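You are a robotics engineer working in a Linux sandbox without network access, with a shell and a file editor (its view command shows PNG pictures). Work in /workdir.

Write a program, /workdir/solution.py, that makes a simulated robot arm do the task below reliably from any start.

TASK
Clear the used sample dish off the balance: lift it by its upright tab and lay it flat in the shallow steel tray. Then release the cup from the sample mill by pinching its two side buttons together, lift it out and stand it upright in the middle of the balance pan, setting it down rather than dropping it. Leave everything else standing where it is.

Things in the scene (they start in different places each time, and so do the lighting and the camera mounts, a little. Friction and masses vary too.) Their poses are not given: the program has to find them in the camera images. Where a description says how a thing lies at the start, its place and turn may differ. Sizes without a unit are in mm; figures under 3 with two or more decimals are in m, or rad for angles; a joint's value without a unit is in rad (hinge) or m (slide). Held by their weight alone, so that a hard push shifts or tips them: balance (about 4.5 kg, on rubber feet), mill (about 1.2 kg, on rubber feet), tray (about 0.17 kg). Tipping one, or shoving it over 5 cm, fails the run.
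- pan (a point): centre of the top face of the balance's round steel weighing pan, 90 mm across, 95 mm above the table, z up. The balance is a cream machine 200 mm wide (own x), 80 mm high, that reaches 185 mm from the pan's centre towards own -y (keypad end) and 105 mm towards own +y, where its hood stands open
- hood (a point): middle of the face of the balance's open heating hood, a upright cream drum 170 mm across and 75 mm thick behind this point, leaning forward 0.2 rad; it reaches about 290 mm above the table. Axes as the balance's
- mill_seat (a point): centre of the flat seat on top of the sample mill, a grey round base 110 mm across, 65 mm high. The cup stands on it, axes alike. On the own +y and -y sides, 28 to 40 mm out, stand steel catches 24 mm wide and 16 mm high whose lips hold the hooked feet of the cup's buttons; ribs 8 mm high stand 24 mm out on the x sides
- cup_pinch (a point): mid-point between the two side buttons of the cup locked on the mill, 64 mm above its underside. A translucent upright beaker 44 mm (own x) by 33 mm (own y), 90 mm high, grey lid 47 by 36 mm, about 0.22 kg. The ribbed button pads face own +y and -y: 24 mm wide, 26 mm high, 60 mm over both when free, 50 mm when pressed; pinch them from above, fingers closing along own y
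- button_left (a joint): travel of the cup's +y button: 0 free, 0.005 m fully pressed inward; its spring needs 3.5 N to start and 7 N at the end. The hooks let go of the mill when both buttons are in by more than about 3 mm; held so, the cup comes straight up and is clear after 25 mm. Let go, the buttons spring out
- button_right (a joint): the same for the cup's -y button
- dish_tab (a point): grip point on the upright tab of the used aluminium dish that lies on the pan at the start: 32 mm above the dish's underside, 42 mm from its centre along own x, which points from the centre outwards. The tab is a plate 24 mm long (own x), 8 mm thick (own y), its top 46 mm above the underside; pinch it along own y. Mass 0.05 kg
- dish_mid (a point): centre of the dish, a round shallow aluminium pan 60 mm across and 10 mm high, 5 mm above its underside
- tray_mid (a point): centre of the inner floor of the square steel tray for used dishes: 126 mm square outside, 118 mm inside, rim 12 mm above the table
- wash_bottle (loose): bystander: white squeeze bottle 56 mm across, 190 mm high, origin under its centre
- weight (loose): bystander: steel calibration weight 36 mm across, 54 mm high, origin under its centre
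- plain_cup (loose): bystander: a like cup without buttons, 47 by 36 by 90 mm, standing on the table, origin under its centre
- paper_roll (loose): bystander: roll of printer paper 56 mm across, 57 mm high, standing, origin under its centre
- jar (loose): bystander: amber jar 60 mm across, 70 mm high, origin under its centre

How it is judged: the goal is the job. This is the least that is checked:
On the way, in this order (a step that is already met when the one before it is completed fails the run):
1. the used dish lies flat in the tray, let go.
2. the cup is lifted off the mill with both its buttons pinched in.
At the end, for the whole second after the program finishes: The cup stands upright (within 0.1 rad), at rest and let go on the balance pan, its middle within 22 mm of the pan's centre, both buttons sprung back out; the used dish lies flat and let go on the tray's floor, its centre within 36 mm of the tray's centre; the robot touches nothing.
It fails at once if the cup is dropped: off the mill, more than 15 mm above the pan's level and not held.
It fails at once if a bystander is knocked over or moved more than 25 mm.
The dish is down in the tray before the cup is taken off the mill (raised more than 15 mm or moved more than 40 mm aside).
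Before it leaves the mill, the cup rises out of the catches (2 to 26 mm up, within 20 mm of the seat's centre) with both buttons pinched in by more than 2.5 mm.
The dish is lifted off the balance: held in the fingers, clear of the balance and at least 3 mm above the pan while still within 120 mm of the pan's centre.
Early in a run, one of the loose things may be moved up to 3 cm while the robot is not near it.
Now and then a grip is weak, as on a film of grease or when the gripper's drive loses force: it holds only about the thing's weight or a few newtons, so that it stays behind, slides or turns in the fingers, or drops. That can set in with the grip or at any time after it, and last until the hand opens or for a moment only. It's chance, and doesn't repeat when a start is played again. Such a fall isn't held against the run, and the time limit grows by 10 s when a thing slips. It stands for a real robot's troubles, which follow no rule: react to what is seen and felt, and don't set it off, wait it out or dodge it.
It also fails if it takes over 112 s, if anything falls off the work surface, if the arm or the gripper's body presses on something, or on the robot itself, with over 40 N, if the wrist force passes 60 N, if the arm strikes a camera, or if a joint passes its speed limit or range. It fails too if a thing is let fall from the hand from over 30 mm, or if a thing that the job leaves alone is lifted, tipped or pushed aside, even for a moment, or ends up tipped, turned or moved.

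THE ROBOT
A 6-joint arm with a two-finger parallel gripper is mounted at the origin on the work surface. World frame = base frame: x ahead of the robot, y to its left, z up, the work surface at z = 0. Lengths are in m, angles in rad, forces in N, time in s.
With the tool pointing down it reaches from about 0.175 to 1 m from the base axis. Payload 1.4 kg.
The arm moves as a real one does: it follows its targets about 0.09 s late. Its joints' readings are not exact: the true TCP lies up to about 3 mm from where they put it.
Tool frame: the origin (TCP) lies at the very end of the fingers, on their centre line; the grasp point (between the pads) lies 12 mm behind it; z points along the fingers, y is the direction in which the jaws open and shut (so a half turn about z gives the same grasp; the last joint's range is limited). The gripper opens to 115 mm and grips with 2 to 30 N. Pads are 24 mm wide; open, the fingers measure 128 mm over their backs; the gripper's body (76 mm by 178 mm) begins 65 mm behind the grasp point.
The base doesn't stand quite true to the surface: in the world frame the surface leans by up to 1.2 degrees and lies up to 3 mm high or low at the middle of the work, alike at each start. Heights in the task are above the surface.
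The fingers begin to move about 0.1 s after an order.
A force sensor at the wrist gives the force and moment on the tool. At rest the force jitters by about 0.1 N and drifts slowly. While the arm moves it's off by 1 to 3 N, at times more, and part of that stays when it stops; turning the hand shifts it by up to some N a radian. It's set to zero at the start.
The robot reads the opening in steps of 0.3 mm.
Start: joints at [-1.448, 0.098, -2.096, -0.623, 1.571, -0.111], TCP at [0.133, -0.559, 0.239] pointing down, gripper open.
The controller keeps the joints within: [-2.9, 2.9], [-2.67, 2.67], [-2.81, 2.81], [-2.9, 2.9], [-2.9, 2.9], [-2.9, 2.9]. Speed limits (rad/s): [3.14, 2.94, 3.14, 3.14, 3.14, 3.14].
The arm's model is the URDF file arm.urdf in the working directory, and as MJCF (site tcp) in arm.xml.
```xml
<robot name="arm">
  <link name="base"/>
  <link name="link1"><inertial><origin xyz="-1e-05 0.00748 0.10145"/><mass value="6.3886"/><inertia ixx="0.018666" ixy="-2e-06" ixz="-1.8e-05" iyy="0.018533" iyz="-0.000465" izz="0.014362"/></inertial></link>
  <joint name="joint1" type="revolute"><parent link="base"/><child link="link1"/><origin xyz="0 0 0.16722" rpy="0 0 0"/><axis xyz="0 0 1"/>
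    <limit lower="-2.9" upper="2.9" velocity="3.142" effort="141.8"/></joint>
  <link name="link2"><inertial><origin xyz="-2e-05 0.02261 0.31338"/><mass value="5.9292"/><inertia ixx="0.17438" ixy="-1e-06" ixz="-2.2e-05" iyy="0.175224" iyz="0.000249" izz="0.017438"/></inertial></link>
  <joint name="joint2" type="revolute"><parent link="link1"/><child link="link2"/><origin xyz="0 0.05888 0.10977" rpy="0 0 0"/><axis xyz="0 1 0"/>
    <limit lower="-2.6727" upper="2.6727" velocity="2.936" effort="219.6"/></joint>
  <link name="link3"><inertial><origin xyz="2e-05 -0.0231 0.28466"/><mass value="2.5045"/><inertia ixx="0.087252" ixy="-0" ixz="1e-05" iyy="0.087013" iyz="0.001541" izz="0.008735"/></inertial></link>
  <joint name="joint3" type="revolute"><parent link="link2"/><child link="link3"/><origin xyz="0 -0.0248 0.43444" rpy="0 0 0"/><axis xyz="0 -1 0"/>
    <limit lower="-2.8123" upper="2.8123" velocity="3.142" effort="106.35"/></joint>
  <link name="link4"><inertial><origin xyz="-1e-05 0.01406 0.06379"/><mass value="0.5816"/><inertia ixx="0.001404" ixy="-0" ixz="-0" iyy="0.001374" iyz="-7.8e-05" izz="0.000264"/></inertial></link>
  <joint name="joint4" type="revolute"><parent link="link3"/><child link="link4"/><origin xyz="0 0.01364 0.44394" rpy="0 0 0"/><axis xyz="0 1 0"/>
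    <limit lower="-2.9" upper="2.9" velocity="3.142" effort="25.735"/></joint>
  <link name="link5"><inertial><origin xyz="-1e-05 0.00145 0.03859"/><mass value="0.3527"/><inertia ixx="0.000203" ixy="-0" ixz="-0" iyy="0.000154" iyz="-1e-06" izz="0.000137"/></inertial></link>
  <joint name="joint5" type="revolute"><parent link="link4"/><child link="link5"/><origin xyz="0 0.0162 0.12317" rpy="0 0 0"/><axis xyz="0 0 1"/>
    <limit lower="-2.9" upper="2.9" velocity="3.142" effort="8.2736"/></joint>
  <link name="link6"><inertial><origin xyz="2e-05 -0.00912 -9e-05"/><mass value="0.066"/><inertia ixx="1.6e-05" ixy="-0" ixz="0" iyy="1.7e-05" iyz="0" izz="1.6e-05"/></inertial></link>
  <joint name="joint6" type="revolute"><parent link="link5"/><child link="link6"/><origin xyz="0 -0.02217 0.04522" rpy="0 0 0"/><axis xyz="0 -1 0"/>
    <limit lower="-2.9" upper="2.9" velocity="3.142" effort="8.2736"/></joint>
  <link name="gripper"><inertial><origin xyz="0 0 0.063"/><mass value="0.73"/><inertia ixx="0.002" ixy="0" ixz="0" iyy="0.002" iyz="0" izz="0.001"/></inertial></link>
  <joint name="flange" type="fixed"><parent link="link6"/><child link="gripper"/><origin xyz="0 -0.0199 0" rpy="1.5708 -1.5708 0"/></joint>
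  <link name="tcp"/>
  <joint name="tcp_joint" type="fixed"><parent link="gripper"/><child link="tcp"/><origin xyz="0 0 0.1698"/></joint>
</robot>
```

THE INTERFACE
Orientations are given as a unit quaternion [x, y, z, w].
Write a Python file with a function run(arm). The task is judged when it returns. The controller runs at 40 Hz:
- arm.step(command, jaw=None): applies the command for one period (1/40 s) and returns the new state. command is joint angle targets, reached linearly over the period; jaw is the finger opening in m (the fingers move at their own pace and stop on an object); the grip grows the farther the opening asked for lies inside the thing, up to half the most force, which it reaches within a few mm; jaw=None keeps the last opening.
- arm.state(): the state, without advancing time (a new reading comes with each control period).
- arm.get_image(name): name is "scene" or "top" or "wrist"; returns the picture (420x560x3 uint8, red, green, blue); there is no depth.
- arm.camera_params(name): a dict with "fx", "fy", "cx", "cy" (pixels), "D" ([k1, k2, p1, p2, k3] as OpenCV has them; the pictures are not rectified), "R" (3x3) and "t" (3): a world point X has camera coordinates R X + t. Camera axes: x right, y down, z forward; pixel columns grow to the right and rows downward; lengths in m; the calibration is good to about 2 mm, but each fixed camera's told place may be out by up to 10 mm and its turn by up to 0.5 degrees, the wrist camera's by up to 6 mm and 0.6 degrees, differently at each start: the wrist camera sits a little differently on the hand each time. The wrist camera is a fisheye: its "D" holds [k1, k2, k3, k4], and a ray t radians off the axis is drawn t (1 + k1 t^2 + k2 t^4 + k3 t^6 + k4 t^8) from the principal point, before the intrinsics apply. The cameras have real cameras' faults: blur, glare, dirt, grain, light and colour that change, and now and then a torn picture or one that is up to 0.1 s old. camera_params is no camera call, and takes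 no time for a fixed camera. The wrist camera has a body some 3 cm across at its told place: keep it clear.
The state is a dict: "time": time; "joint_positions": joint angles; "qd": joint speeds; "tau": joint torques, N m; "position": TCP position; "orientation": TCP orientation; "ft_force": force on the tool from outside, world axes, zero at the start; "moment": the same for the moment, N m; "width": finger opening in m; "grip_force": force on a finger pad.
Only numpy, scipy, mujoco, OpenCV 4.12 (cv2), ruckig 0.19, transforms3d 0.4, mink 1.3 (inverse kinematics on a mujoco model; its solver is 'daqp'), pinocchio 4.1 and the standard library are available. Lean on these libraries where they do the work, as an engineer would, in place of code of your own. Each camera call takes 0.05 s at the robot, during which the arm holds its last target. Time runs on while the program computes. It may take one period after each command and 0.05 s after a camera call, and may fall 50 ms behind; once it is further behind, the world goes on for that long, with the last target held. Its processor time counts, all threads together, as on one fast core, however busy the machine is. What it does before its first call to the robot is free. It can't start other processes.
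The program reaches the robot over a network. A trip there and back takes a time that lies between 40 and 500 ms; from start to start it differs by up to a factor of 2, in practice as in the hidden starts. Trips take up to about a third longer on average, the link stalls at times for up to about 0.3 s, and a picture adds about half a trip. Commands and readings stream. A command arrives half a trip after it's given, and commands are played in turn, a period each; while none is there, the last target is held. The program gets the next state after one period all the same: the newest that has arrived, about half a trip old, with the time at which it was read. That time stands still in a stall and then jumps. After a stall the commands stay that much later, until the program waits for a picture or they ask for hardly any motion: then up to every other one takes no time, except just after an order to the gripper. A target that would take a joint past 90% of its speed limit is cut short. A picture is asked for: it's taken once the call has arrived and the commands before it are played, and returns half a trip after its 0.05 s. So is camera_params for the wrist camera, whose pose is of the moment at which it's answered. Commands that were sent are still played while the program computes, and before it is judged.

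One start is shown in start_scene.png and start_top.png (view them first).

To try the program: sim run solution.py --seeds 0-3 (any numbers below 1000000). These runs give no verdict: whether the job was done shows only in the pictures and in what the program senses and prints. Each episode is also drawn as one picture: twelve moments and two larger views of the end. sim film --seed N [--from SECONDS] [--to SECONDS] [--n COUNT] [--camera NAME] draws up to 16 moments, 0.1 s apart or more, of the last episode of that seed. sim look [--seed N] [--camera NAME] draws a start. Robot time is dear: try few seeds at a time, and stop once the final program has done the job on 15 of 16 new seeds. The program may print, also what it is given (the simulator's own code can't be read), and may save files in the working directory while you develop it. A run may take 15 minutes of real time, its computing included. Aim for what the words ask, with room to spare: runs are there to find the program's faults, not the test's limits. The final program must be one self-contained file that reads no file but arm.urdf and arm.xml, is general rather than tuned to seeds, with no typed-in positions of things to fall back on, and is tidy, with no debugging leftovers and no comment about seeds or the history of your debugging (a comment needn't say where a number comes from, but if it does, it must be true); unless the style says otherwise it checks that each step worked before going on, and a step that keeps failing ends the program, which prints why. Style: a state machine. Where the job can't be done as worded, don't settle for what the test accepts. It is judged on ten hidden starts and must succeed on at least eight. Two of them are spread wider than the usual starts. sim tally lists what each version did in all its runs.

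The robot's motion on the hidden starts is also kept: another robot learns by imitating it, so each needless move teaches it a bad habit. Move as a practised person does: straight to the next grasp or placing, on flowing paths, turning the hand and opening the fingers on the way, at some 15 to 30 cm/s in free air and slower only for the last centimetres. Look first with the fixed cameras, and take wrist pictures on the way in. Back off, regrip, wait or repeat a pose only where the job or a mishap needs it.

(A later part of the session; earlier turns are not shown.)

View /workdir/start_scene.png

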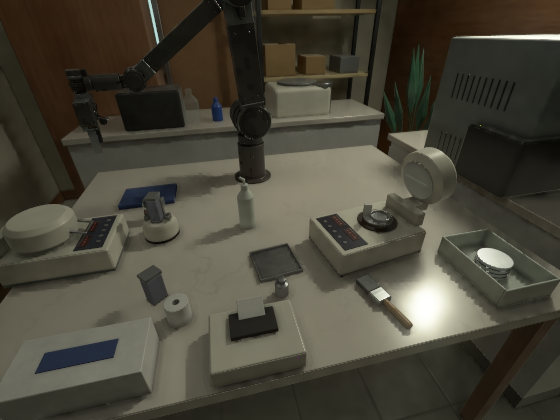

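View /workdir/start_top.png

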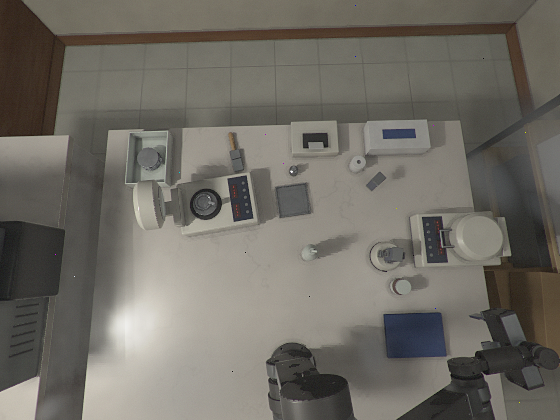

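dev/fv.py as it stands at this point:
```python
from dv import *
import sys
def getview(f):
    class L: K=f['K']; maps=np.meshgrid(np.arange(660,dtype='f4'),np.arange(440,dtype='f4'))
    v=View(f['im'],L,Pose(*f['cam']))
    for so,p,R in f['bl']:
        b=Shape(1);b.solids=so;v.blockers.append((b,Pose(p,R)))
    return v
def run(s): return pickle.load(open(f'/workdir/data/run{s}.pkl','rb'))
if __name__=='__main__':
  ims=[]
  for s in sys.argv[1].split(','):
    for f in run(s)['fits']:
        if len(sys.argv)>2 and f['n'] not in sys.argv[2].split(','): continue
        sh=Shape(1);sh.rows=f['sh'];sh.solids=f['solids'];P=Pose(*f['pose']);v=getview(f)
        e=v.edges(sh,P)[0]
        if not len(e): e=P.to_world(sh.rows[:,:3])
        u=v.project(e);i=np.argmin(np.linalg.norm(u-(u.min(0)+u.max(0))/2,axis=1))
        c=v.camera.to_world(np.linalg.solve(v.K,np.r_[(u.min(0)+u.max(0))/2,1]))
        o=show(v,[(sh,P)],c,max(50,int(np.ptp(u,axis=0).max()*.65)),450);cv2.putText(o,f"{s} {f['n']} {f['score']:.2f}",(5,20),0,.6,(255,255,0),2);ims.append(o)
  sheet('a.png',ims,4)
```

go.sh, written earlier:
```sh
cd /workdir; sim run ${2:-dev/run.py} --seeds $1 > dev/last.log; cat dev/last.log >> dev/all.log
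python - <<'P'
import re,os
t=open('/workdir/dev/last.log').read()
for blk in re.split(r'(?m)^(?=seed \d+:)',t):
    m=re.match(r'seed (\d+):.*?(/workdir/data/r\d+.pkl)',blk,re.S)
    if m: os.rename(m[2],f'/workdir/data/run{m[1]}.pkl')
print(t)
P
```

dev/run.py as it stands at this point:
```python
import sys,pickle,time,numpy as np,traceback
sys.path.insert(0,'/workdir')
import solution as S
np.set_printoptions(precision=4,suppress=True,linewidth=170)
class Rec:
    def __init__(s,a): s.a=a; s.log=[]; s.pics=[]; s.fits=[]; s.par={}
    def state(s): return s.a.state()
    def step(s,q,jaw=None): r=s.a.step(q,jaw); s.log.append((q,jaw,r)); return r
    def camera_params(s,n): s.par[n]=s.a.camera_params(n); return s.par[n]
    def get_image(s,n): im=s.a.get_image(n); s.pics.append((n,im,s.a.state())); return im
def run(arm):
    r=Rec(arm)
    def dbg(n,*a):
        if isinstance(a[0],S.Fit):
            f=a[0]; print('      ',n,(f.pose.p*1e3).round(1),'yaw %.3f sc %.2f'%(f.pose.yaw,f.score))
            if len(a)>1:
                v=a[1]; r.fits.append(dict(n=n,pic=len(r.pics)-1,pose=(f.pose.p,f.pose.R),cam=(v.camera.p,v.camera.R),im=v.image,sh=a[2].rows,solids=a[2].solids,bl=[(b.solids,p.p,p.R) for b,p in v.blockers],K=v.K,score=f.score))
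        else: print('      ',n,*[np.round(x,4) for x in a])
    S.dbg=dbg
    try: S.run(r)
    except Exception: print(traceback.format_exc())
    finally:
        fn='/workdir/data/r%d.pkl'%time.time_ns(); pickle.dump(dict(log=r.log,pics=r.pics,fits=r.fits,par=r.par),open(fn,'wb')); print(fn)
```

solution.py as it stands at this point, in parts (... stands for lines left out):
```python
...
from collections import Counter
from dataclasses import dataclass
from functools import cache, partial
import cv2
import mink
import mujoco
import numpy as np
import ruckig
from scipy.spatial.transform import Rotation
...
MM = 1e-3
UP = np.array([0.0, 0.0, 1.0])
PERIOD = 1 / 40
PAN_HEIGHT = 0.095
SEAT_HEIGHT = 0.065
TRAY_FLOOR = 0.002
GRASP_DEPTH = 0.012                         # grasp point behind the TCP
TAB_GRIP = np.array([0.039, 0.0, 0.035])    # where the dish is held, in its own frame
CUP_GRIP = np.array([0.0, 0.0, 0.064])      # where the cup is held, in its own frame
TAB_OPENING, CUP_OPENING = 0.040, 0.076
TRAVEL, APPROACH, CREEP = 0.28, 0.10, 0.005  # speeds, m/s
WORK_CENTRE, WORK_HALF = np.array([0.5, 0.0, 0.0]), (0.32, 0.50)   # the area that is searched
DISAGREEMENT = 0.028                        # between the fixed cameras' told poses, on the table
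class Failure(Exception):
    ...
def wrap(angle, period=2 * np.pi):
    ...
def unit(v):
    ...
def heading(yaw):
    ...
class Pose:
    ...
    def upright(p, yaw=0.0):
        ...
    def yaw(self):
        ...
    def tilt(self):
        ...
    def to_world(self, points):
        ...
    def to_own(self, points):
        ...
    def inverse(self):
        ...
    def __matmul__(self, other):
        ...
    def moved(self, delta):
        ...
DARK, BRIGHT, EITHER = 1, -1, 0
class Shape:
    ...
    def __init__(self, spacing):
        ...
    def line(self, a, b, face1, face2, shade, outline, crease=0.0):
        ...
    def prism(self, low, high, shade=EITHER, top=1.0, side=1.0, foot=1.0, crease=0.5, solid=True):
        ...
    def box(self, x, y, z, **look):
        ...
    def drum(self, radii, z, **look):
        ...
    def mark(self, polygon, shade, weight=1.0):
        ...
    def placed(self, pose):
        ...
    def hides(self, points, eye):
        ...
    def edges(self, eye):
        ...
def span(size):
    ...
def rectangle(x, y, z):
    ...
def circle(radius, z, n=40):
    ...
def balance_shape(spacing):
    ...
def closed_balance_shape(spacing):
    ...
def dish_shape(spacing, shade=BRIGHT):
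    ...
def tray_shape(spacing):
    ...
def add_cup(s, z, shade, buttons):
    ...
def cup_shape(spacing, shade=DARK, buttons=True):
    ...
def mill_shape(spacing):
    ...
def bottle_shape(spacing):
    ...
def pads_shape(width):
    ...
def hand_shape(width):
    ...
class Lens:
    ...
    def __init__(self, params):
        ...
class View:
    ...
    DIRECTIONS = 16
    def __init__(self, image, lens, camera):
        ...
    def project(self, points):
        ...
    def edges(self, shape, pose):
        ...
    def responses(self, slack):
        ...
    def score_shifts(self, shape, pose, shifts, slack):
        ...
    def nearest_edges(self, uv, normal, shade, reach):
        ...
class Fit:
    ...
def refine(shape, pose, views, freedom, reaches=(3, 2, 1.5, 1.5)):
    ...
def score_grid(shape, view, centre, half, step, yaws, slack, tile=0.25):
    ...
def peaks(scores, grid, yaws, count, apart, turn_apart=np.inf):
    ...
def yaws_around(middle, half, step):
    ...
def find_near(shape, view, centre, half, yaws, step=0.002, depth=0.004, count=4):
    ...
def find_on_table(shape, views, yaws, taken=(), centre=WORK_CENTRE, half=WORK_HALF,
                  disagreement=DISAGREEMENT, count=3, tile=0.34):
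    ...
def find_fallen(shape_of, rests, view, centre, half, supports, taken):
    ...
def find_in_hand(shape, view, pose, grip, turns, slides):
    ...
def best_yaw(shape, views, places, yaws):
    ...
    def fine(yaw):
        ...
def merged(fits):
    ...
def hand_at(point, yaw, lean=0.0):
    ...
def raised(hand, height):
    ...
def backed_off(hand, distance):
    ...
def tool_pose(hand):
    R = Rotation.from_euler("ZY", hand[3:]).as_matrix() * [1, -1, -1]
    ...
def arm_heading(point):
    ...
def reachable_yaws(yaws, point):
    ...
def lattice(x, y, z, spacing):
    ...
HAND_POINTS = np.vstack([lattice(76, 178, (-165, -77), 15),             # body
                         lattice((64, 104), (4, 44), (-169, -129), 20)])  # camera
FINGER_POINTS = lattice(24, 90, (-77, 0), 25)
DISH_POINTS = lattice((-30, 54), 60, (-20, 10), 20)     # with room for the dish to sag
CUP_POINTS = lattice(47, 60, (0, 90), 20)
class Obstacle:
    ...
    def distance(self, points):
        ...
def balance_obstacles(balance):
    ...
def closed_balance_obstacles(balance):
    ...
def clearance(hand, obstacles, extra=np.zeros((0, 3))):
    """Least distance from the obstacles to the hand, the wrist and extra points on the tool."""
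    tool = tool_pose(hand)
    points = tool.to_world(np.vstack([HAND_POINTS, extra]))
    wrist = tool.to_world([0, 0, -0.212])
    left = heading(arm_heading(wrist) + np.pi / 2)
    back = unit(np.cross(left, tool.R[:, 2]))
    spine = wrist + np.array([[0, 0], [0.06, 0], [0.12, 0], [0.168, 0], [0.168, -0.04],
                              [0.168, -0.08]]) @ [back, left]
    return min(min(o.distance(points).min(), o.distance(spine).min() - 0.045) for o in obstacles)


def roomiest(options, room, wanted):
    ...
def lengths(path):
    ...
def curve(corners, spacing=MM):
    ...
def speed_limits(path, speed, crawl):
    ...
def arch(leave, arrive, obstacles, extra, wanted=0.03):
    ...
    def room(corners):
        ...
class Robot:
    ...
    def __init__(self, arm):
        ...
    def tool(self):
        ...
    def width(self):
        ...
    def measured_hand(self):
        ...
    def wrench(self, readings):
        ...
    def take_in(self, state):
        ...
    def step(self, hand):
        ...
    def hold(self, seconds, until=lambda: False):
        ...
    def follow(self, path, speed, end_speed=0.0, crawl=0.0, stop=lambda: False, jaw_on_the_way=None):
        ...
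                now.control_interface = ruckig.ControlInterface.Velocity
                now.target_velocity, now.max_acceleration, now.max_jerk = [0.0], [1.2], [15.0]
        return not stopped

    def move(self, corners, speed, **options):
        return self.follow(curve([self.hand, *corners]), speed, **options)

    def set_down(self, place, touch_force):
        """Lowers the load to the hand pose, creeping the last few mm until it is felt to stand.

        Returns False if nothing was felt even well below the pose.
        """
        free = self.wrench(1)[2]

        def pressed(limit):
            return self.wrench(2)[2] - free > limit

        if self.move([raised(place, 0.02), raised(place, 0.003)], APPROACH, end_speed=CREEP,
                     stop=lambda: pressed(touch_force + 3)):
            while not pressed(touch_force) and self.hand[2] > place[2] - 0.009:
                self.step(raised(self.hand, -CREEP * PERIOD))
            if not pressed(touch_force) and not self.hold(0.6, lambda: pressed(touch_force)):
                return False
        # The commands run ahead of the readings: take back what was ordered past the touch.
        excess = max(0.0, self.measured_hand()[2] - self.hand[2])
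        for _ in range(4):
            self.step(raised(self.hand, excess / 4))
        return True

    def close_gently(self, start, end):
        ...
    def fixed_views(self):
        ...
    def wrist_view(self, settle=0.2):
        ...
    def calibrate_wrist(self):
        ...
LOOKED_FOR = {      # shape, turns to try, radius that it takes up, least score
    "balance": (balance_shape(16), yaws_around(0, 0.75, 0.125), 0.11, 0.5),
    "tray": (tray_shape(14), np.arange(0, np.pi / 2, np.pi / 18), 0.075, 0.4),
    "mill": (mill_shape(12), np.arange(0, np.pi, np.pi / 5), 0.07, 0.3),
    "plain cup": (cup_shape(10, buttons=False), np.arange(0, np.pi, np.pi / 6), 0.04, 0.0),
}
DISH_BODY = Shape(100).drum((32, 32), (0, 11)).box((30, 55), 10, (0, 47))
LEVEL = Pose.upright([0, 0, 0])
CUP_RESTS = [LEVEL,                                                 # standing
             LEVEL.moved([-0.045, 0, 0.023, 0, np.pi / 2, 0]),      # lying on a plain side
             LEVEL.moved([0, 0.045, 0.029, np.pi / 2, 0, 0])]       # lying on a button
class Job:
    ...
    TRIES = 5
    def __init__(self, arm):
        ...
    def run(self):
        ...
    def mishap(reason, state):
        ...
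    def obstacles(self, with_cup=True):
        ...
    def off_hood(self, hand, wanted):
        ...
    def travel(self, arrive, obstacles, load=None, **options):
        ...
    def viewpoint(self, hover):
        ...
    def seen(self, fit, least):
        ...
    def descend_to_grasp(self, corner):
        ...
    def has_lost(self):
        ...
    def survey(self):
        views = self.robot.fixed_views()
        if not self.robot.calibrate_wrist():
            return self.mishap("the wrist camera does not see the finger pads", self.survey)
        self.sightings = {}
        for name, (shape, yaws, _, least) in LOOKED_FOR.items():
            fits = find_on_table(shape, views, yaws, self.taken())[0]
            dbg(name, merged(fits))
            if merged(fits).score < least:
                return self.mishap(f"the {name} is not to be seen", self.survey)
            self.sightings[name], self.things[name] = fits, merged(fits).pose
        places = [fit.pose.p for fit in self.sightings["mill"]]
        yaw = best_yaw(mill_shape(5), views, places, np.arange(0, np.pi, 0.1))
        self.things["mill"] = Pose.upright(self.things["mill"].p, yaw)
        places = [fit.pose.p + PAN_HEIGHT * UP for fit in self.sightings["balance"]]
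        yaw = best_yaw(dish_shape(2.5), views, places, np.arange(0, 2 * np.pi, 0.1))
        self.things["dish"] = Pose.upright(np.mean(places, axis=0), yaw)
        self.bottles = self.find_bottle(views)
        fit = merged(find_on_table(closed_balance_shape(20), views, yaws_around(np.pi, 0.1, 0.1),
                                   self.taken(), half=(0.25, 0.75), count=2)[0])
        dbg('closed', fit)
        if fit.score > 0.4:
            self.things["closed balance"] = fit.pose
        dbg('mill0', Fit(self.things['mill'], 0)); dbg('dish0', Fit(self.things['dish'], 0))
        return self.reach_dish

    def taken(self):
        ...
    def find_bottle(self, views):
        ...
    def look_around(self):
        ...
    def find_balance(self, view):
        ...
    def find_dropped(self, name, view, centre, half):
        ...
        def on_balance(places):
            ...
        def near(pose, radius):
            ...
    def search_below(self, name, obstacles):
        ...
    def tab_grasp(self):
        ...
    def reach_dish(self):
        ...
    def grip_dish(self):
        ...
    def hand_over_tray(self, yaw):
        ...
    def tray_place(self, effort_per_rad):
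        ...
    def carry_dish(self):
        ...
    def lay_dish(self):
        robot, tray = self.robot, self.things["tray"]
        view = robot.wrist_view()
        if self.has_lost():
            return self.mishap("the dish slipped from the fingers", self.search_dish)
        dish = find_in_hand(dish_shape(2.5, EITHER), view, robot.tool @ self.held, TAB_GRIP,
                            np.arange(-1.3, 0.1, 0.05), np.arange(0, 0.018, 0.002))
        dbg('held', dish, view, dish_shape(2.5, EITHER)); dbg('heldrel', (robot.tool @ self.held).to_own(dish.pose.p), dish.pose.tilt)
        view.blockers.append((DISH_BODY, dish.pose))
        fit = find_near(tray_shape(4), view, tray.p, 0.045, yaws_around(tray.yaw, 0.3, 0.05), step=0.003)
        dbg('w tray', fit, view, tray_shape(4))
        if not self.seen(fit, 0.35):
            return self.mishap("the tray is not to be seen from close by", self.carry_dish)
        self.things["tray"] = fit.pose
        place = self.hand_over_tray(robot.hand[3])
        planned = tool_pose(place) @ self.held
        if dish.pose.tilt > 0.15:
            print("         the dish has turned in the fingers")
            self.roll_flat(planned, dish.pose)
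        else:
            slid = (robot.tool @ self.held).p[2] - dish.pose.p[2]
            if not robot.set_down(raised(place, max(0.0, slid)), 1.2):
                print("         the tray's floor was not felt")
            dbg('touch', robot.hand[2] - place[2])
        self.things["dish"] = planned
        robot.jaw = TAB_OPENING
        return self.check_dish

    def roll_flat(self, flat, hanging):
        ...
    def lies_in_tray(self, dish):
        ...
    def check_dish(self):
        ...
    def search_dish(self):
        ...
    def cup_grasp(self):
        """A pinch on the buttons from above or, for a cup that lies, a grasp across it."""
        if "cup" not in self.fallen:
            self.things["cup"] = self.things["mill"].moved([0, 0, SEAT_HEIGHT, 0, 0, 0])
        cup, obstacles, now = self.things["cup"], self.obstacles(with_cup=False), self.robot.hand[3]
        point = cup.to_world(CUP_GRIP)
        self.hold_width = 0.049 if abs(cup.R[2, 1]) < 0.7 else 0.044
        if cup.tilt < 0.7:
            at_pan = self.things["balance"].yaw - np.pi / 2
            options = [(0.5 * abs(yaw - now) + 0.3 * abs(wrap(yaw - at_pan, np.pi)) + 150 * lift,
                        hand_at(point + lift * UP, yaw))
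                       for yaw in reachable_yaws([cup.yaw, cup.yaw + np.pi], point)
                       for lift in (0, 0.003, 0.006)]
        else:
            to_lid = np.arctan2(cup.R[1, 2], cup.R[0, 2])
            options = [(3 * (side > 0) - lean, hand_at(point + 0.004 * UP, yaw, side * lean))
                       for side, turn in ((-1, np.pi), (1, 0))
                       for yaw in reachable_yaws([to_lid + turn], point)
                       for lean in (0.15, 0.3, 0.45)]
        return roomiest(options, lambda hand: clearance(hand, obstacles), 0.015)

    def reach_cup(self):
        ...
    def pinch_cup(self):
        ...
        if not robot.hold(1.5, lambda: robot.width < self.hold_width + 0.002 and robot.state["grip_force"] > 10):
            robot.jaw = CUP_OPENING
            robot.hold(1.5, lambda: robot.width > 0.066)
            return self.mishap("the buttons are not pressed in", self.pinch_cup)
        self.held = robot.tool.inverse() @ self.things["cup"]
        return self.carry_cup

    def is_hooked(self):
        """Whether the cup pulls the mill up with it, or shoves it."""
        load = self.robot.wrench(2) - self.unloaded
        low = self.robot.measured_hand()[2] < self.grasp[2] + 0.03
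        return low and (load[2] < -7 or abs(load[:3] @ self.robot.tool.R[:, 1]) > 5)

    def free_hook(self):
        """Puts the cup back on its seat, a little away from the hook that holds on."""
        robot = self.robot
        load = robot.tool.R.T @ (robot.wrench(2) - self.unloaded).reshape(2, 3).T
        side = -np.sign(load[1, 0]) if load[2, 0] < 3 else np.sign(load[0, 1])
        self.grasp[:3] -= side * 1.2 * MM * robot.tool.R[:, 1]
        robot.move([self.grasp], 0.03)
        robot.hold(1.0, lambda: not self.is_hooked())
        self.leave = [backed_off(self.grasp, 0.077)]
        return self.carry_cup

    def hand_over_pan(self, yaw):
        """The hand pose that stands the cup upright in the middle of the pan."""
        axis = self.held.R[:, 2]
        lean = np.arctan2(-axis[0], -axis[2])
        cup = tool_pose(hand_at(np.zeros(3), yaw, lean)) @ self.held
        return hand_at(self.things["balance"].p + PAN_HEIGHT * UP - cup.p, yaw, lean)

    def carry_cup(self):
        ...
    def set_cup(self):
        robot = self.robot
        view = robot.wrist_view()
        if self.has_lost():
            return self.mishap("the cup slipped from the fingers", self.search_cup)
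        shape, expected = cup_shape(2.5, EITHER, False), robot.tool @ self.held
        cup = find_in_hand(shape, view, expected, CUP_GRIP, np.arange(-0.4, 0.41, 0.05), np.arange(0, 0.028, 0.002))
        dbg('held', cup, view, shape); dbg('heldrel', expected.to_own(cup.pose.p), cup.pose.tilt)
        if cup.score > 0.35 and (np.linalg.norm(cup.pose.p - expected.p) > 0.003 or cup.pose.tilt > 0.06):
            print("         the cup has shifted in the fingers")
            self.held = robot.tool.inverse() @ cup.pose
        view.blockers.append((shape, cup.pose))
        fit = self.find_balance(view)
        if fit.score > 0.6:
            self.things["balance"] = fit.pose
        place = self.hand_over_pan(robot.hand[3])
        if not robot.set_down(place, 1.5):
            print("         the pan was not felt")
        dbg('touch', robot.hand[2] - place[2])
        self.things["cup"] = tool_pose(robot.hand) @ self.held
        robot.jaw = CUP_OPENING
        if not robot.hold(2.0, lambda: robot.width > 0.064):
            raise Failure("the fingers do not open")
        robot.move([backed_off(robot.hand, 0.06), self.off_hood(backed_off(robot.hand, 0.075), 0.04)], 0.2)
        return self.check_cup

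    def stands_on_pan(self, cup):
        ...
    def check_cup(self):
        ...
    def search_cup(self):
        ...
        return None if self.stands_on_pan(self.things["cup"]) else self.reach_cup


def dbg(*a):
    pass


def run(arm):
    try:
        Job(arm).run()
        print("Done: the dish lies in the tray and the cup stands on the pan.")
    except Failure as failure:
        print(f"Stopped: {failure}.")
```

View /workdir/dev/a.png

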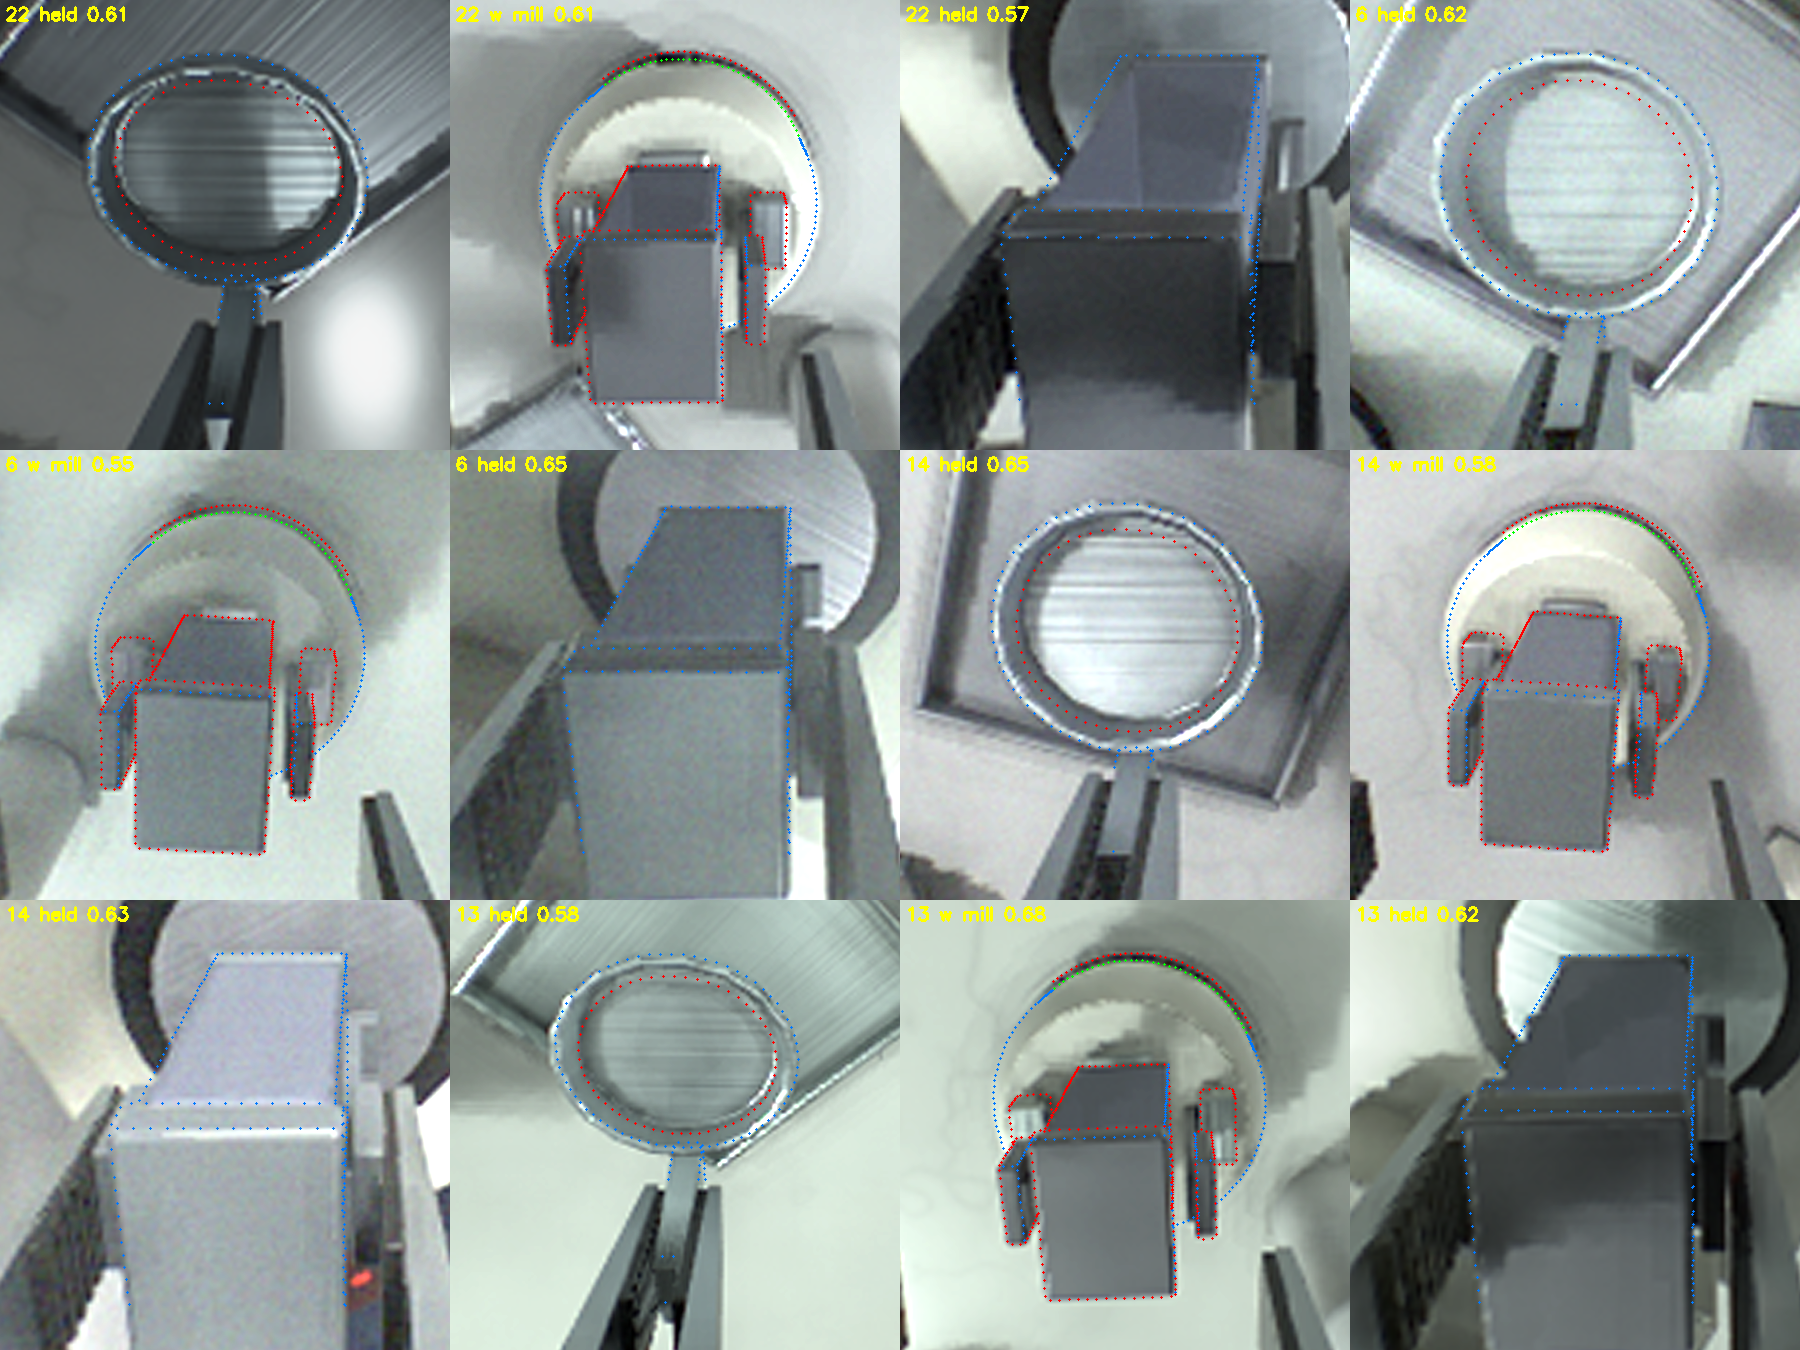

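```bash
cd /workdir/dev; python - <<'E'
from fv import *
for s,t0,t1 in((6,21.6,25.2),(13,24.4,28),(14,20.4,23.8)):
    L=run(s)['log'];I=[i for i,l in enumerate(L) if t0<l[2]['time']<t1]
    J=np.array([l[1] or 0 for l in L]);W=np.array([l[2]['width'] for l in L])
    a=next(i for i in I if J[i]<.07);b=next(i for i in I if W[i]<.075);d=b-a-4
    q0=L[a][0];print(s,'delay',d)
    for i in I[::4]:
        r=L[i][2];print('%.2f'%r['time'],((L[i-d][0]-q0)[:4]*1e3).round(1),((r['joint_positions']-q0)[:4]*1e3).round(1),r['tau'][1:4].round(1),r['ft_force'][2].round(1))
E
```

```text
6 delay 9
21.62 [   0.4 -144.1   41.   185.1] [   0.6 -152.3   47.8  198. ] [-7.  10.2 -2.7] 0.5
21.73 [   0.2 -128.8   32.3  161.1] [   0.4 -141.4   39.2  179.3] [-4.9 10.6 -2.7] 0.8
21.82 [   0.1 -108.4   24.   132.4] [   0.2 -124.8   30.   153.9] [-5.6 11.1 -2.6] 0.6
21.93 [  0.  -85.5  16.9 102.4] [   0.  -102.8   21.8  124.9] [-10.1  11.1  -2.6] 0.5
22.02 [  0.  -61.7  11.1  72.8] [ -0.  -78.6  15.1  95. ] [-13.2  10.8  -2.5] 0.5
22.12 [  0.  -39.5   6.6  46.1] [ -0.  -54.6   9.7  66.1] [-16.4  10.4  -2.5] -0.2
22.23 [  0.  -21.7   3.4  25. ] [ -0.  -33.1   5.6  40.8] [-20.1  10.2  -2.5] 0.1
22.32 [ 0.  -9.3  1.4 10.6] [ -0.  -16.5   2.7  21.4] [-21.8  10.1  -2.5] -0.0
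22.43 [ 0.  -2.5  0.4  2.8] [-0.  -6.   1.1  8.6] [-21.6   9.7  -2.4] -0.2
22.52 [ 0.  -0.2  0.   0.2] [-0.  -1.1  0.4  2.2] [-20.1   9.5  -2.5] 0.0
22.62 [ 0.  0.  0. -0.] [-0.  -0.4  0.2  0.2] [-18.1   9.3  -2.5] 0.1
22.73 [ 0. -0. -0. -0.] [-0.  -0.4  0.2 -0. ] [-18.6   9.2  -2.5] 0.0
22.82 [ 0. -0. -0.  0.] [-0.  -0.4  0.2 -0. ] [-18.2   9.1  -2.6] 0.1
22.93 [ 0. -0. -0. -0.] [-0.  -0.4  0.2 -0.2] [-17.8   8.9  -2.4] 1.1
23.02 [ 0.  0. -0. -0.] [-0.  -0.4  0.2 -0.4] [-17.2   8.8  -2.4] 2.1
23.12 [ 0.  0. -0. -0.] [ 0.  -0.4  0.3 -0.5] [-16.7   8.7  -2.3] 5.6
23.23 [ 0.  0. -0. -0.] [-0.  -0.5  0.3 -0.8] [-16.5   8.6  -2.2] 6.7
23.32 [0. 0. 0. 0.] [-0.  -0.5  0.3 -0.8] [-16.5   8.7  -2.1] 6.6
23.43 [ 0. -0.  0.  0.] [-0.  -0.5  0.3 -0.8] [-16.6   8.7  -2.1] 6.5
23.52 [ 0.  -0.2  0.   0.3] [-0.  -0.5  0.3 -0.8] [-17.1   8.7  -2.1] 6.6
23.62 [ 0.  -0.9  0.1  1. ] [-0.  -0.5  0.3 -0.8] [-19.    8.7  -1.9] 6.6
23.73 [ 0.  -2.   0.3  2.3] [-0.  -0.6  0.2 -0.6] [-20.8   9.1  -1.7] 4.9
23.82 [ 0.  -3.6  0.5  4.2] [-0.  -1.3  0.2  1.3] [-22.7   9.3  -1.6] 0.1
23.93 [ 0.  -5.8  0.8  6.6] [-0.  -2.8  0.1  4.9] [-24.   10.   -2.2] -1.8
24.02 [ 0.  -8.2  1.2  9.5] [-0.  -5.2  0.1  7.6] [-23.9  11.   -2.2] -1.9
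24.12 [  0.  -10.8   1.6  12.4] [-0.  -8.3  0.1 10.3] [-22.8  12.2  -2.2] -1.7
24.23 [  0.  -13.4   2.   15.5] [ -0.  -11.3   0.4  13.3] [-22.5  12.7  -2.2] -1.8
24.32 [  0.  -16.1   2.5  18.6] [ -0.  -14.1   1.3  16.2] [-22.7  12.3  -2.2] -1.6
24.43 [  0.  -19.8   3.1  22.8] [ -0.  -16.9   2.2  19.6] [-23.9  12.4  -2.3] -2.0
24.52 [  0.  -24.7   3.9  28.5] [ -0.  -20.6   3.   24.2] [-24.4  12.6  -2.2] -1.9
24.62 [  0.  -31.2   5.   36.2] [ -0.  -25.8   3.9  30.4] [-24.8  12.8  -2.2] -1.8
24.73 [  0.  -40.    6.7  46.6] [ -0.  -32.9   5.2  38.8] [-25.2  12.9  -2.1] -1.7
24.82 [  0.  -51.7   9.   60.7] [ -0.  -42.3   7.   50. ] [-25.9  13.2  -2.2] -1.8
24.93 [  0.  -67.3  12.4  79.6] [ -0.  -54.9   9.5  65.3] [-26.9  13.7  -2.2] -2.0
25.02 [  0.  -87.8  17.3 105.2] [ -0.  -71.5  13.2  85.8] [-28.1  14.1  -2.1] -2.1
25.12 [   2.1 -114.8   24.4  139.2] [ -0.  -93.4  18.6 113.5] [-29.2  14.8  -2.1] -1.8
13 delay 12
24.42 [  -0.3 -126.2   32.6  158.9] [  -0.5 -136.5   38.   172.9] [-7.9 10.8 -2.7] 0.3
24.52 [  -0.1 -107.8   25.3  133.1] [  -0.2 -120.9   30.2  150.4] [-8.4 11.  -2.7] 0.2
24.62 [ -0.  -86.6  18.5 105.1] [  -0.1 -100.8   22.8  123.8] [-11.6  11.   -2.5] -0.6
24.72 [ -0.  -64.4  12.6  77. ] [ -0.  -78.4  16.2  95.8] [-14.7  10.9  -2.6] -0.2
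24.82 [  0.  -43.    7.7  50.7] [ -0.  -55.9  10.7  68.2] [-17.3  10.6  -2.5] 0.4
24.92 [  0.  -24.9   4.2  29.1] [ -0.  -35.2   6.3  43.4] [-20.7  10.6  -2.5] 0.3
25.02 [  0.  -11.8   1.9  13.6] [ -0.  -18.6   3.2  23.8] [-22.8  10.4  -2.5] -0.1
25.12 [ 0.  -3.8  0.6  4.3] [-0.  -7.4  1.3 10.4] [-23.1  10.1  -2.4] 0.1
25.22 [ 0.  -0.5  0.1  0.6] [-0.  -1.7  0.4  3. ] [-22.1   9.8  -2.5] -0.0
25.32 [ 0. -0.  0.  0.] [-0.  -0.3  0.2  0.4] [-19.3   9.6  -2.5] 0.1
25.42 [0. 0. 0. 0.] [-0.  -0.4  0.2 -0. ] [-20.1   9.5  -2.5] 0.2
25.52 [-0. -0.  0.  0.] [-0.  -0.4  0.2 -0. ] [-19.7   9.4  -2.6] 0.1
25.62 [ 0. -0.  0.  0.] [ 0.  -0.4  0.4 -0.5] [-19.4   9.2  -2.1] 2.0
25.72 [ 0. -0.  0.  0.] [ 0.1 -0.4  0.3 -1. ] [-18.9   9.   -2. ] 2.6
25.82 [ 0. -0.  0.  0.] [ 0.1 -0.4  0.3 -1. ] [-18.4   8.9  -1.9] 3.8
25.97 [-0. -0.  0.  0.] [ 0.2 -0.5  0.4 -1.1] [-18.2   8.8  -1.7] 7.5
26.07 [-0. -0.  0.  0.] [ 0.2 -0.5  0.4 -1.1] [-18.2   8.8  -1.8] 7.5
26.17 [ 0. -0.  0.  0.] [ 0.2 -0.5  0.4 -1.1] [-18.2   8.9  -1.9] 7.6
26.27 [ 0. -0.  0.  0.] [ 0.2 -0.5  0.4 -1.1] [-18.2   8.8  -1.8] 7.5
26.37 [ 0.  -0.2  0.   0.3] [ 0.2 -0.5  0.4 -1.1] [-19.    8.8  -1.7] 7.4
26.47 [ 0.  -0.8  0.1  0.9] [ 0.2 -0.5  0.4 -1.1] [-20.7   9.   -1.6] 7.5
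26.57 [ 0.  -1.9  0.3  2.2] [ 0.2 -0.7  0.4 -0.8] [-22.    9.2  -1.4] 4.7
26.67 [ 0.  -3.4  0.5  3.9] [ 0.2 -1.4  0.3  0.9] [-24.1   9.5  -1.3] 0.8
26.77 [ 0.  -5.3  0.8  6.2] [ 0.2 -2.8  0.2  4.8] [-25.3  10.1  -2.1] -1.6
26.87 [ 0.  -7.6  1.2  8.8] [ 0.2 -4.9  0.1  8.3] [-26.   11.1  -2.3] -2.5
26.97 [  0.  -10.    1.6  11.6] [ 0.2 -7.6  0.1 10.4] [-25.3  12.4  -2.3] -2.4
27.07 [  0.  -12.5   2.   14.4] [  0.2 -10.5   0.2  13. ] [-24.7  13.4  -2.3] -2.4
27.17 [  0.  -15.    2.4  17.4] [  0.2 -13.2   1.   15.6] [-25.   13.1  -2.3] -2.2
27.27 [  0.  -18.4   3.   21.4] [  0.2 -15.9   2.1  18.8] [-26.   13.   -2.3] -2.6
27.37 [  0.  -22.9   3.8  26.7] [  0.2 -19.5   2.9  23.2] [-26.5  13.2  -2.4] -2.5
27.47 [  0.  -28.9   4.9  33.9] [  0.2 -24.4   3.9  29.1] [-26.8  13.4  -2.3] -2.5
27.57 [  0.  -37.1   6.5  43.6] [  0.2 -31.1   5.2  37.1] [-27.3  13.5  -2.3] -2.5
27.67 [  0.  -48.    8.8  56.8] [  0.2 -40.1   7.   47.9] [-28.   13.8  -2.2] -2.9
27.77 [  0.  -62.4  12.1  74.5] [  0.2 -52.    9.6  62.5] [-28.9  14.2  -2.3] -3.1
27.87 [ -0.  -81.6  17.   98.5] [  0.2 -67.9  13.3  82.3] [-30.   14.7  -2.2] -2.5
27.97 [   1.2 -107.    23.7  130.7] [  0.2 -88.7  18.7 108.9] [-31.7  15.2  -2.2] -2.9
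14 delay 8
20.42 [  0.7 -81.5  19.9 101.4] [  1.2 -90.6  24.  113.8] [-17.1  12.1  -2.6] 0.2
20.52 [  0.2 -65.4  13.8  79.2] [  0.3 -75.2  16.8  92.2] [-20.8  12.1  -2.5] 0.2
20.62 [  0.  -48.3   9.   57.3] [ -0.  -57.7  11.4  70.1] [-23.8  11.9  -2.6] 0.5
20.72 [ -0.  -31.8   5.5  37.3] [ -0.1 -40.2   7.3  48.9] [-26.2  11.6  -2.6] 0.1
20.82 [ -0.  -18.2   2.9  21.1] [ -0.1 -24.5   4.3  30.4] [-28.8  11.4  -2.5] -0.1
20.92 [-0.  -8.4  1.3  9.6] [ -0.1 -12.4   2.1  16.2] [-30.1  11.4  -2.6] -0.4
21.02 [-0.  -2.6  0.4  2.9] [-0.1 -4.6  0.8  6.7] [-29.9  11.1  -2.5] -0.2
21.12 [ 0.  -0.3  0.   0.4] [-0.1 -0.9  0.3  1.8] [-28.9  10.9  -2.5] -0.2
21.22 [ 0. -0.  0.  0.] [-0.1 -0.3  0.2  0.2] [-27.3  10.7  -2.5] 0.1
21.32 [ 0. -0.  0.  0.] [-0.1 -0.3  0.2 -0. ] [-27.7  10.6  -2.6] 0.1
21.42 [ 0. -0.  0.  0.] [-0.1 -0.3  0.2 -0. ] [-27.5  10.5  -2.5] 0.1
21.52 [ 0. -0.  0.  0.] [-0.  -0.4  0.1 -0.1] [-27.1  10.6  -2.6] 2.4
21.62 [ 0. -0.  0.  0.] [-0.1 -0.3  0.2 -0.4] [-26.5  10.4  -2.4] 1.1
21.72 [ 0. -0.  0.  0.] [-0.1 -0.4  0.2 -0.5] [-26.3  10.3  -2.3] 4.7
21.93 [ 0. -0.  0.  0.] [-0.  -0.4  0.2 -0.5] [-26.   10.3  -2.4] 6.3
22.02 [ 0. -0.  0.  0.] [-0.  -0.4  0.2 -0.5] [-26.   10.3  -2.4] 6.3
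22.12 [-0. -0.  0.  0.] [-0.  -0.4  0.2 -0.5] [-26.   10.3  -2.4] 6.2
22.23 [-0.  -0.2  0.   0.2] [-0.  -0.4  0.2 -0.5] [-26.6  10.3  -2.4] 6.4
22.32 [-0.  -0.6  0.1  0.7] [-0.  -0.4  0.2 -0.5] [-28.1  10.4  -2.1] 6.3
22.43 [-0.  -1.4  0.2  1.6] [-0.  -0.5  0.2 -0.5] [-29.9  10.6  -1.7] 5.2
22.52 [-0.  -2.6  0.4  3. ] [-0.1 -0.8  0.2  0.4] [-32.2  10.9  -1.8] 0.6
22.62 [-0.  -4.1  0.6  4.7] [-0.1 -1.7  0.1  3.1] [-34.2  11.3  -2.1] -1.6
22.73 [-0.  -5.9  0.9  6.7] [-0.1 -3.4  0.   5.9] [-34.4  12.1  -2.3] -2.1
22.82 [-0.  -7.7  1.2  8.9] [-0.1 -5.8  0.   7.7] [-33.4  13.1  -2.2] -1.8
22.93 [-0.  -9.6  1.4 11. ] [-0.1 -8.2  0.   9.8] [-33.   14.1  -2.1] -2.1
23.02 [ -0.  -11.5   1.8  13.3] [ -0.1 -10.3   0.5  12. ] [-33.3  14.2  -2.2] -1.9
23.12 [ -0.  -14.1   2.2  16.3] [ -0.1 -12.4   1.3  14.5] [-34.2  14.   -2.2] -1.8
23.23 [ -0.  -17.6   2.8  20.4] [ -0.1 -15.2   2.1  18. ] [-34.6  14.1  -2.1] -2.2
23.32 [ -0.  -22.3   3.6  25.9] [ -0.1 -19.1   2.9  22.6] [-34.8  14.2  -2.3] -2.0
23.43 [ -0.  -28.6   4.8  33.4] [ -0.1 -24.5   3.9  28.9] [-35.3  14.4  -2.2] -2.2
23.52 [ -0.  -37.    6.5  43.5] [ -0.1 -31.6   5.3  37.4] [-35.8  14.6  -2.2] -2.0
23.62 [ -0.  -48.2   9.   57.2] [ -0.1 -41.    7.3  49. ] [-36.6  14.9  -2.2] -2.6
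23.73 [ -0.  -63.1  12.7  75.8] [ -0.1 -53.6  10.2  64.7] [-37.6  15.4  -2.3] -2.4
```

```bash
cd /workdir/dev; cat > ed.py <<'E'
class F:
    def __init__(s,fn): s.fn=fn; s.s=open(fn).read()
    def R(s,a,b):
        assert a in s.s,a
        s.s=s.s.replace(a,b); s.w()
    def B(s,a,b,new):
        i=s.s.index(a);j=s.s.index(b,i);s.s=s.s[:i]+new+s.s[j:]; s.w()
    def w(s): open(s.fn,'w').write(s.s)
p1,p2,p3=F('part1.py'),F('part2.py'),F('part3.py')
E
python - <<'E'
from ed import *
p3.R("self.taken(), half=(0.25, 0.75), count=2)",'[(self.things["balance"].p, 0.32)], half=(0.25, 0.75), count=2)')
p3.B("    def is_hooked","    def hand_over_pan",'''    def is_hooked(self):
        """Whether the cup pulls the mill up with it."""
        return (self.robot.wrench(2) - self.unloaded)[2] < -7

    def free_hook(self):
        """Puts the cup back on its seat, a little away from the hook that holds on."""
        robot = self.robot
        side = np.sign((robot.wrench(2) - self.unloaded)[3:] @ robot.tool.R[:, 0])
        aside = self.grasp - np.r_[side * 1.2 * MM * robot.tool.R[:, 1], 0, 0]
        robot.move([raised(self.grasp, 0.002), raised(aside, 0.001)], 0.03)
        robot.hold(1.0, lambda: not self.is_hooked())
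        self.grasp, self.leave = aside, [backed_off(aside, 0.077)]
        return self.carry_cup

''')
p3.R('''            at_pan = self''','''            point += 0.5 * MM * heading(arm_heading(point))     # the arm strays inwards as it rises
            at_pan = self''')
p3.R("robot.set_down(raised(place, max(0.0, slid)), 1.2)","robot.set_down(raised(place, max(0.0, slid)), 0.002, 1.2)")
p3.R("robot.set_down(place, 1.5)","robot.set_down(place, 0.005, 1.5)")
p2.R("def set_down(self, place, touch_force):","def set_down(self, place, creep, touch_force):")
p2.R("Lowers the load to the hand pose, creeping the last few mm until it is felt to stand.","Lowers the load to `creep` above the hand pose, then creeps on until it is felt to stand.")
p2.R("raised(place, 0.003)]","raised(place, creep)]")
p2.R('''    return min(min(o.distance(points).min(), o.distance(spine).min() - 0.045) for o in obstacles)
''','''    centre = points.mean(axis=0, keepdims=True)
    size, least = np.linalg.norm(points - centre, axis=1).max(), 0.06
    for obstacle in obstacles:
        rough = obstacle.distance(np.vstack([centre, spine]))
        least = min(least, rough[1:].min() - 0.045)
        if rough[0] - size < least:
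            least = min(least, obstacle.distance(points).min())
    return least
''')
p2.R('"""Least distance from the obstacles to the hand, the wrist and extra points on the tool."""','"""Least distance, up to 6 cm, from the obstacles to the hand, the wrist and extra tool points."""')
s=open('run.py').read()
s=s.replace("def step(s,q,jaw=None): r=","def step(s,q,jaw=None):\n        jaw=s.hook(jaw); r=").replace("    def state(s)","    hook=staticmethod(lambda j:j)\n    def state(s)").replace("def run(arm):\n    r=Rec(arm)","def run(arm,hook=None):\n    r=Rec(arm)\n    if hook: r.hook=hook")
open('run.py','w').write(s)
E
cat part1.py part2.py part3.py > ../solution.py
cat > mkf.sh <<'E'
# state first-step n-steps jaw
cat > /workdir/dev/fault.py <<P
import sys; sys.path.insert(0,'/workdir/dev')
import run as R, solution as S
def run(arm):
    st={'n':None}; orig=S.Job.$1
    def wrapped(self):
        if st['n'] is None: st['n']=0
        return orig(self)
    wrapped.__name__='$1'; S.Job.$1=wrapped
    def hook(j):
        if st['n'] is not None:
            st['n']+=1; k=st['n']-$2
            if 0<=k<$3: return $4
        return j
    R.run(arm,hook)
P
E
cat > flt.sh <<'E'
grep -v "  re \|bottle \[\|mill0\|dish0\|^ *\(balance\|tray\|mill\|plain cup\|closed\) \[\|\.pkl"
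E
bash mkf.sh carry_dish 25 50 "0.006+k*0.00004"; bash go.sh 4 dev/fault.py | bash flt.sh; python - <<'E'
from fv import *
print([(round(j*1e3,2),round(r['width']*1e3,1),round(r['grip_force'],1)) for q,j,r in run(4)['log'] if j is not None and 0.005<j<.009][::2])
E
```

```text
seed 4: ran (35.64 s, 1.66 s of it while the program computed)
  peaks (forces smoothed over 0.04 s; joint_speed as a share of its limit): {'wrist_N': 8.44, 'joint_speed': 0.52}
  printed:
      0.0 s  survey
      1.6 s  reach_dish
           w balance [554.4 290.8  -0.8] yaw -0.156 sc 0.91
           w dish [559.2 285.8  94.2] yaw -2.707 sc 0.72
           grasp [0.5238 0.2694 0.1292 0.4351 0.12  ] 0.0279
      7.5 s  grip_dish
     10.3 s  carry_dish
           place [ 0.5762 -0.3576  0.0365  0.8251  0.12  ] 0.0377
     14.4 s  lay_dish
           held [ 601.7 -328.6   61.8] yaw -2.317 sc 0.70
           heldrel [ 0.0001 -0.0014 -0.0002] 0.0166
           w tray [ 591.7 -333.7   -2.9] yaw 0.007 sc 0.79
           touch -0.0029
     18.1 s  check_dish
           laid [ 596.9 -325.7   -2.6] yaw -2.303 sc 0.73
           laidrel [0.0053 0.008  0.0003]
     19.0 s  reach_cup
           w mill [ 585.4 -178.9   -6.5] yaw 2.377 sc 0.57
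           grasp [ 0.5859 -0.1791  0.1225 -0.7647  0.    ] 0.06
     23.6 s  pinch_cup
     24.4 s  carry_cup
           place [ 0.5547  0.2899  0.1587 -1.2479 -0.0016] 0.0369
     28.4 s  set_cup
           held [554.2 291.4 136.1] yaw 1.894 sc 0.57
           heldrel [ 0.0006 -0.0002  0.0019] 0.0177
           w balance [556.6 291.5  -1.3] yaw -0.157 sc 0.88
           touch -0.0002
     33.4 s  check_cup
           stood [558.3 292.3  93.1] yaw 1.873 sc 0.62
           rel [0.0016 0.0011 0.0944]
    Done: the dish lies in the tray and the cup stands on the pan.
seed 4 drawn, picture: /workdir/pics/film_38_4.png
1 run

[(6.0, 8.0, 15.0), (6.08, 8.0, 15.0), (6.16, 8.0, 15.0), (6.24, 8.0, 15.0), (6.32, 8.0, 15.0), (6.4, 8.0, 15.0), (6.48, 8.0, 15.0), (6.56, 8.0, 15.0), (6.64, 8.0, 15.0), (6.72, 8.0, 15.0), (6.8, 8.0, 15.0), (6.88, 8.0, 15.0), (6.96, 8.0, 15.0), (7.04, 8.0, 15.0), (7.12, 8.0, 15.0), (7.2, 8.0, 15.0), (7.28, 8.0, 15.0), (7.36, 8.0, 15.0), (7.44, 8.0, 15.0), (7.52, 8.0, 15.0), (7.6, 8.0, 15.0), (7.68, 8.0, 15.0), (7.76, 8.0, 15.0), (7.84, 8.0, 15.0), (7.92, 8.0, 15.0)]
```

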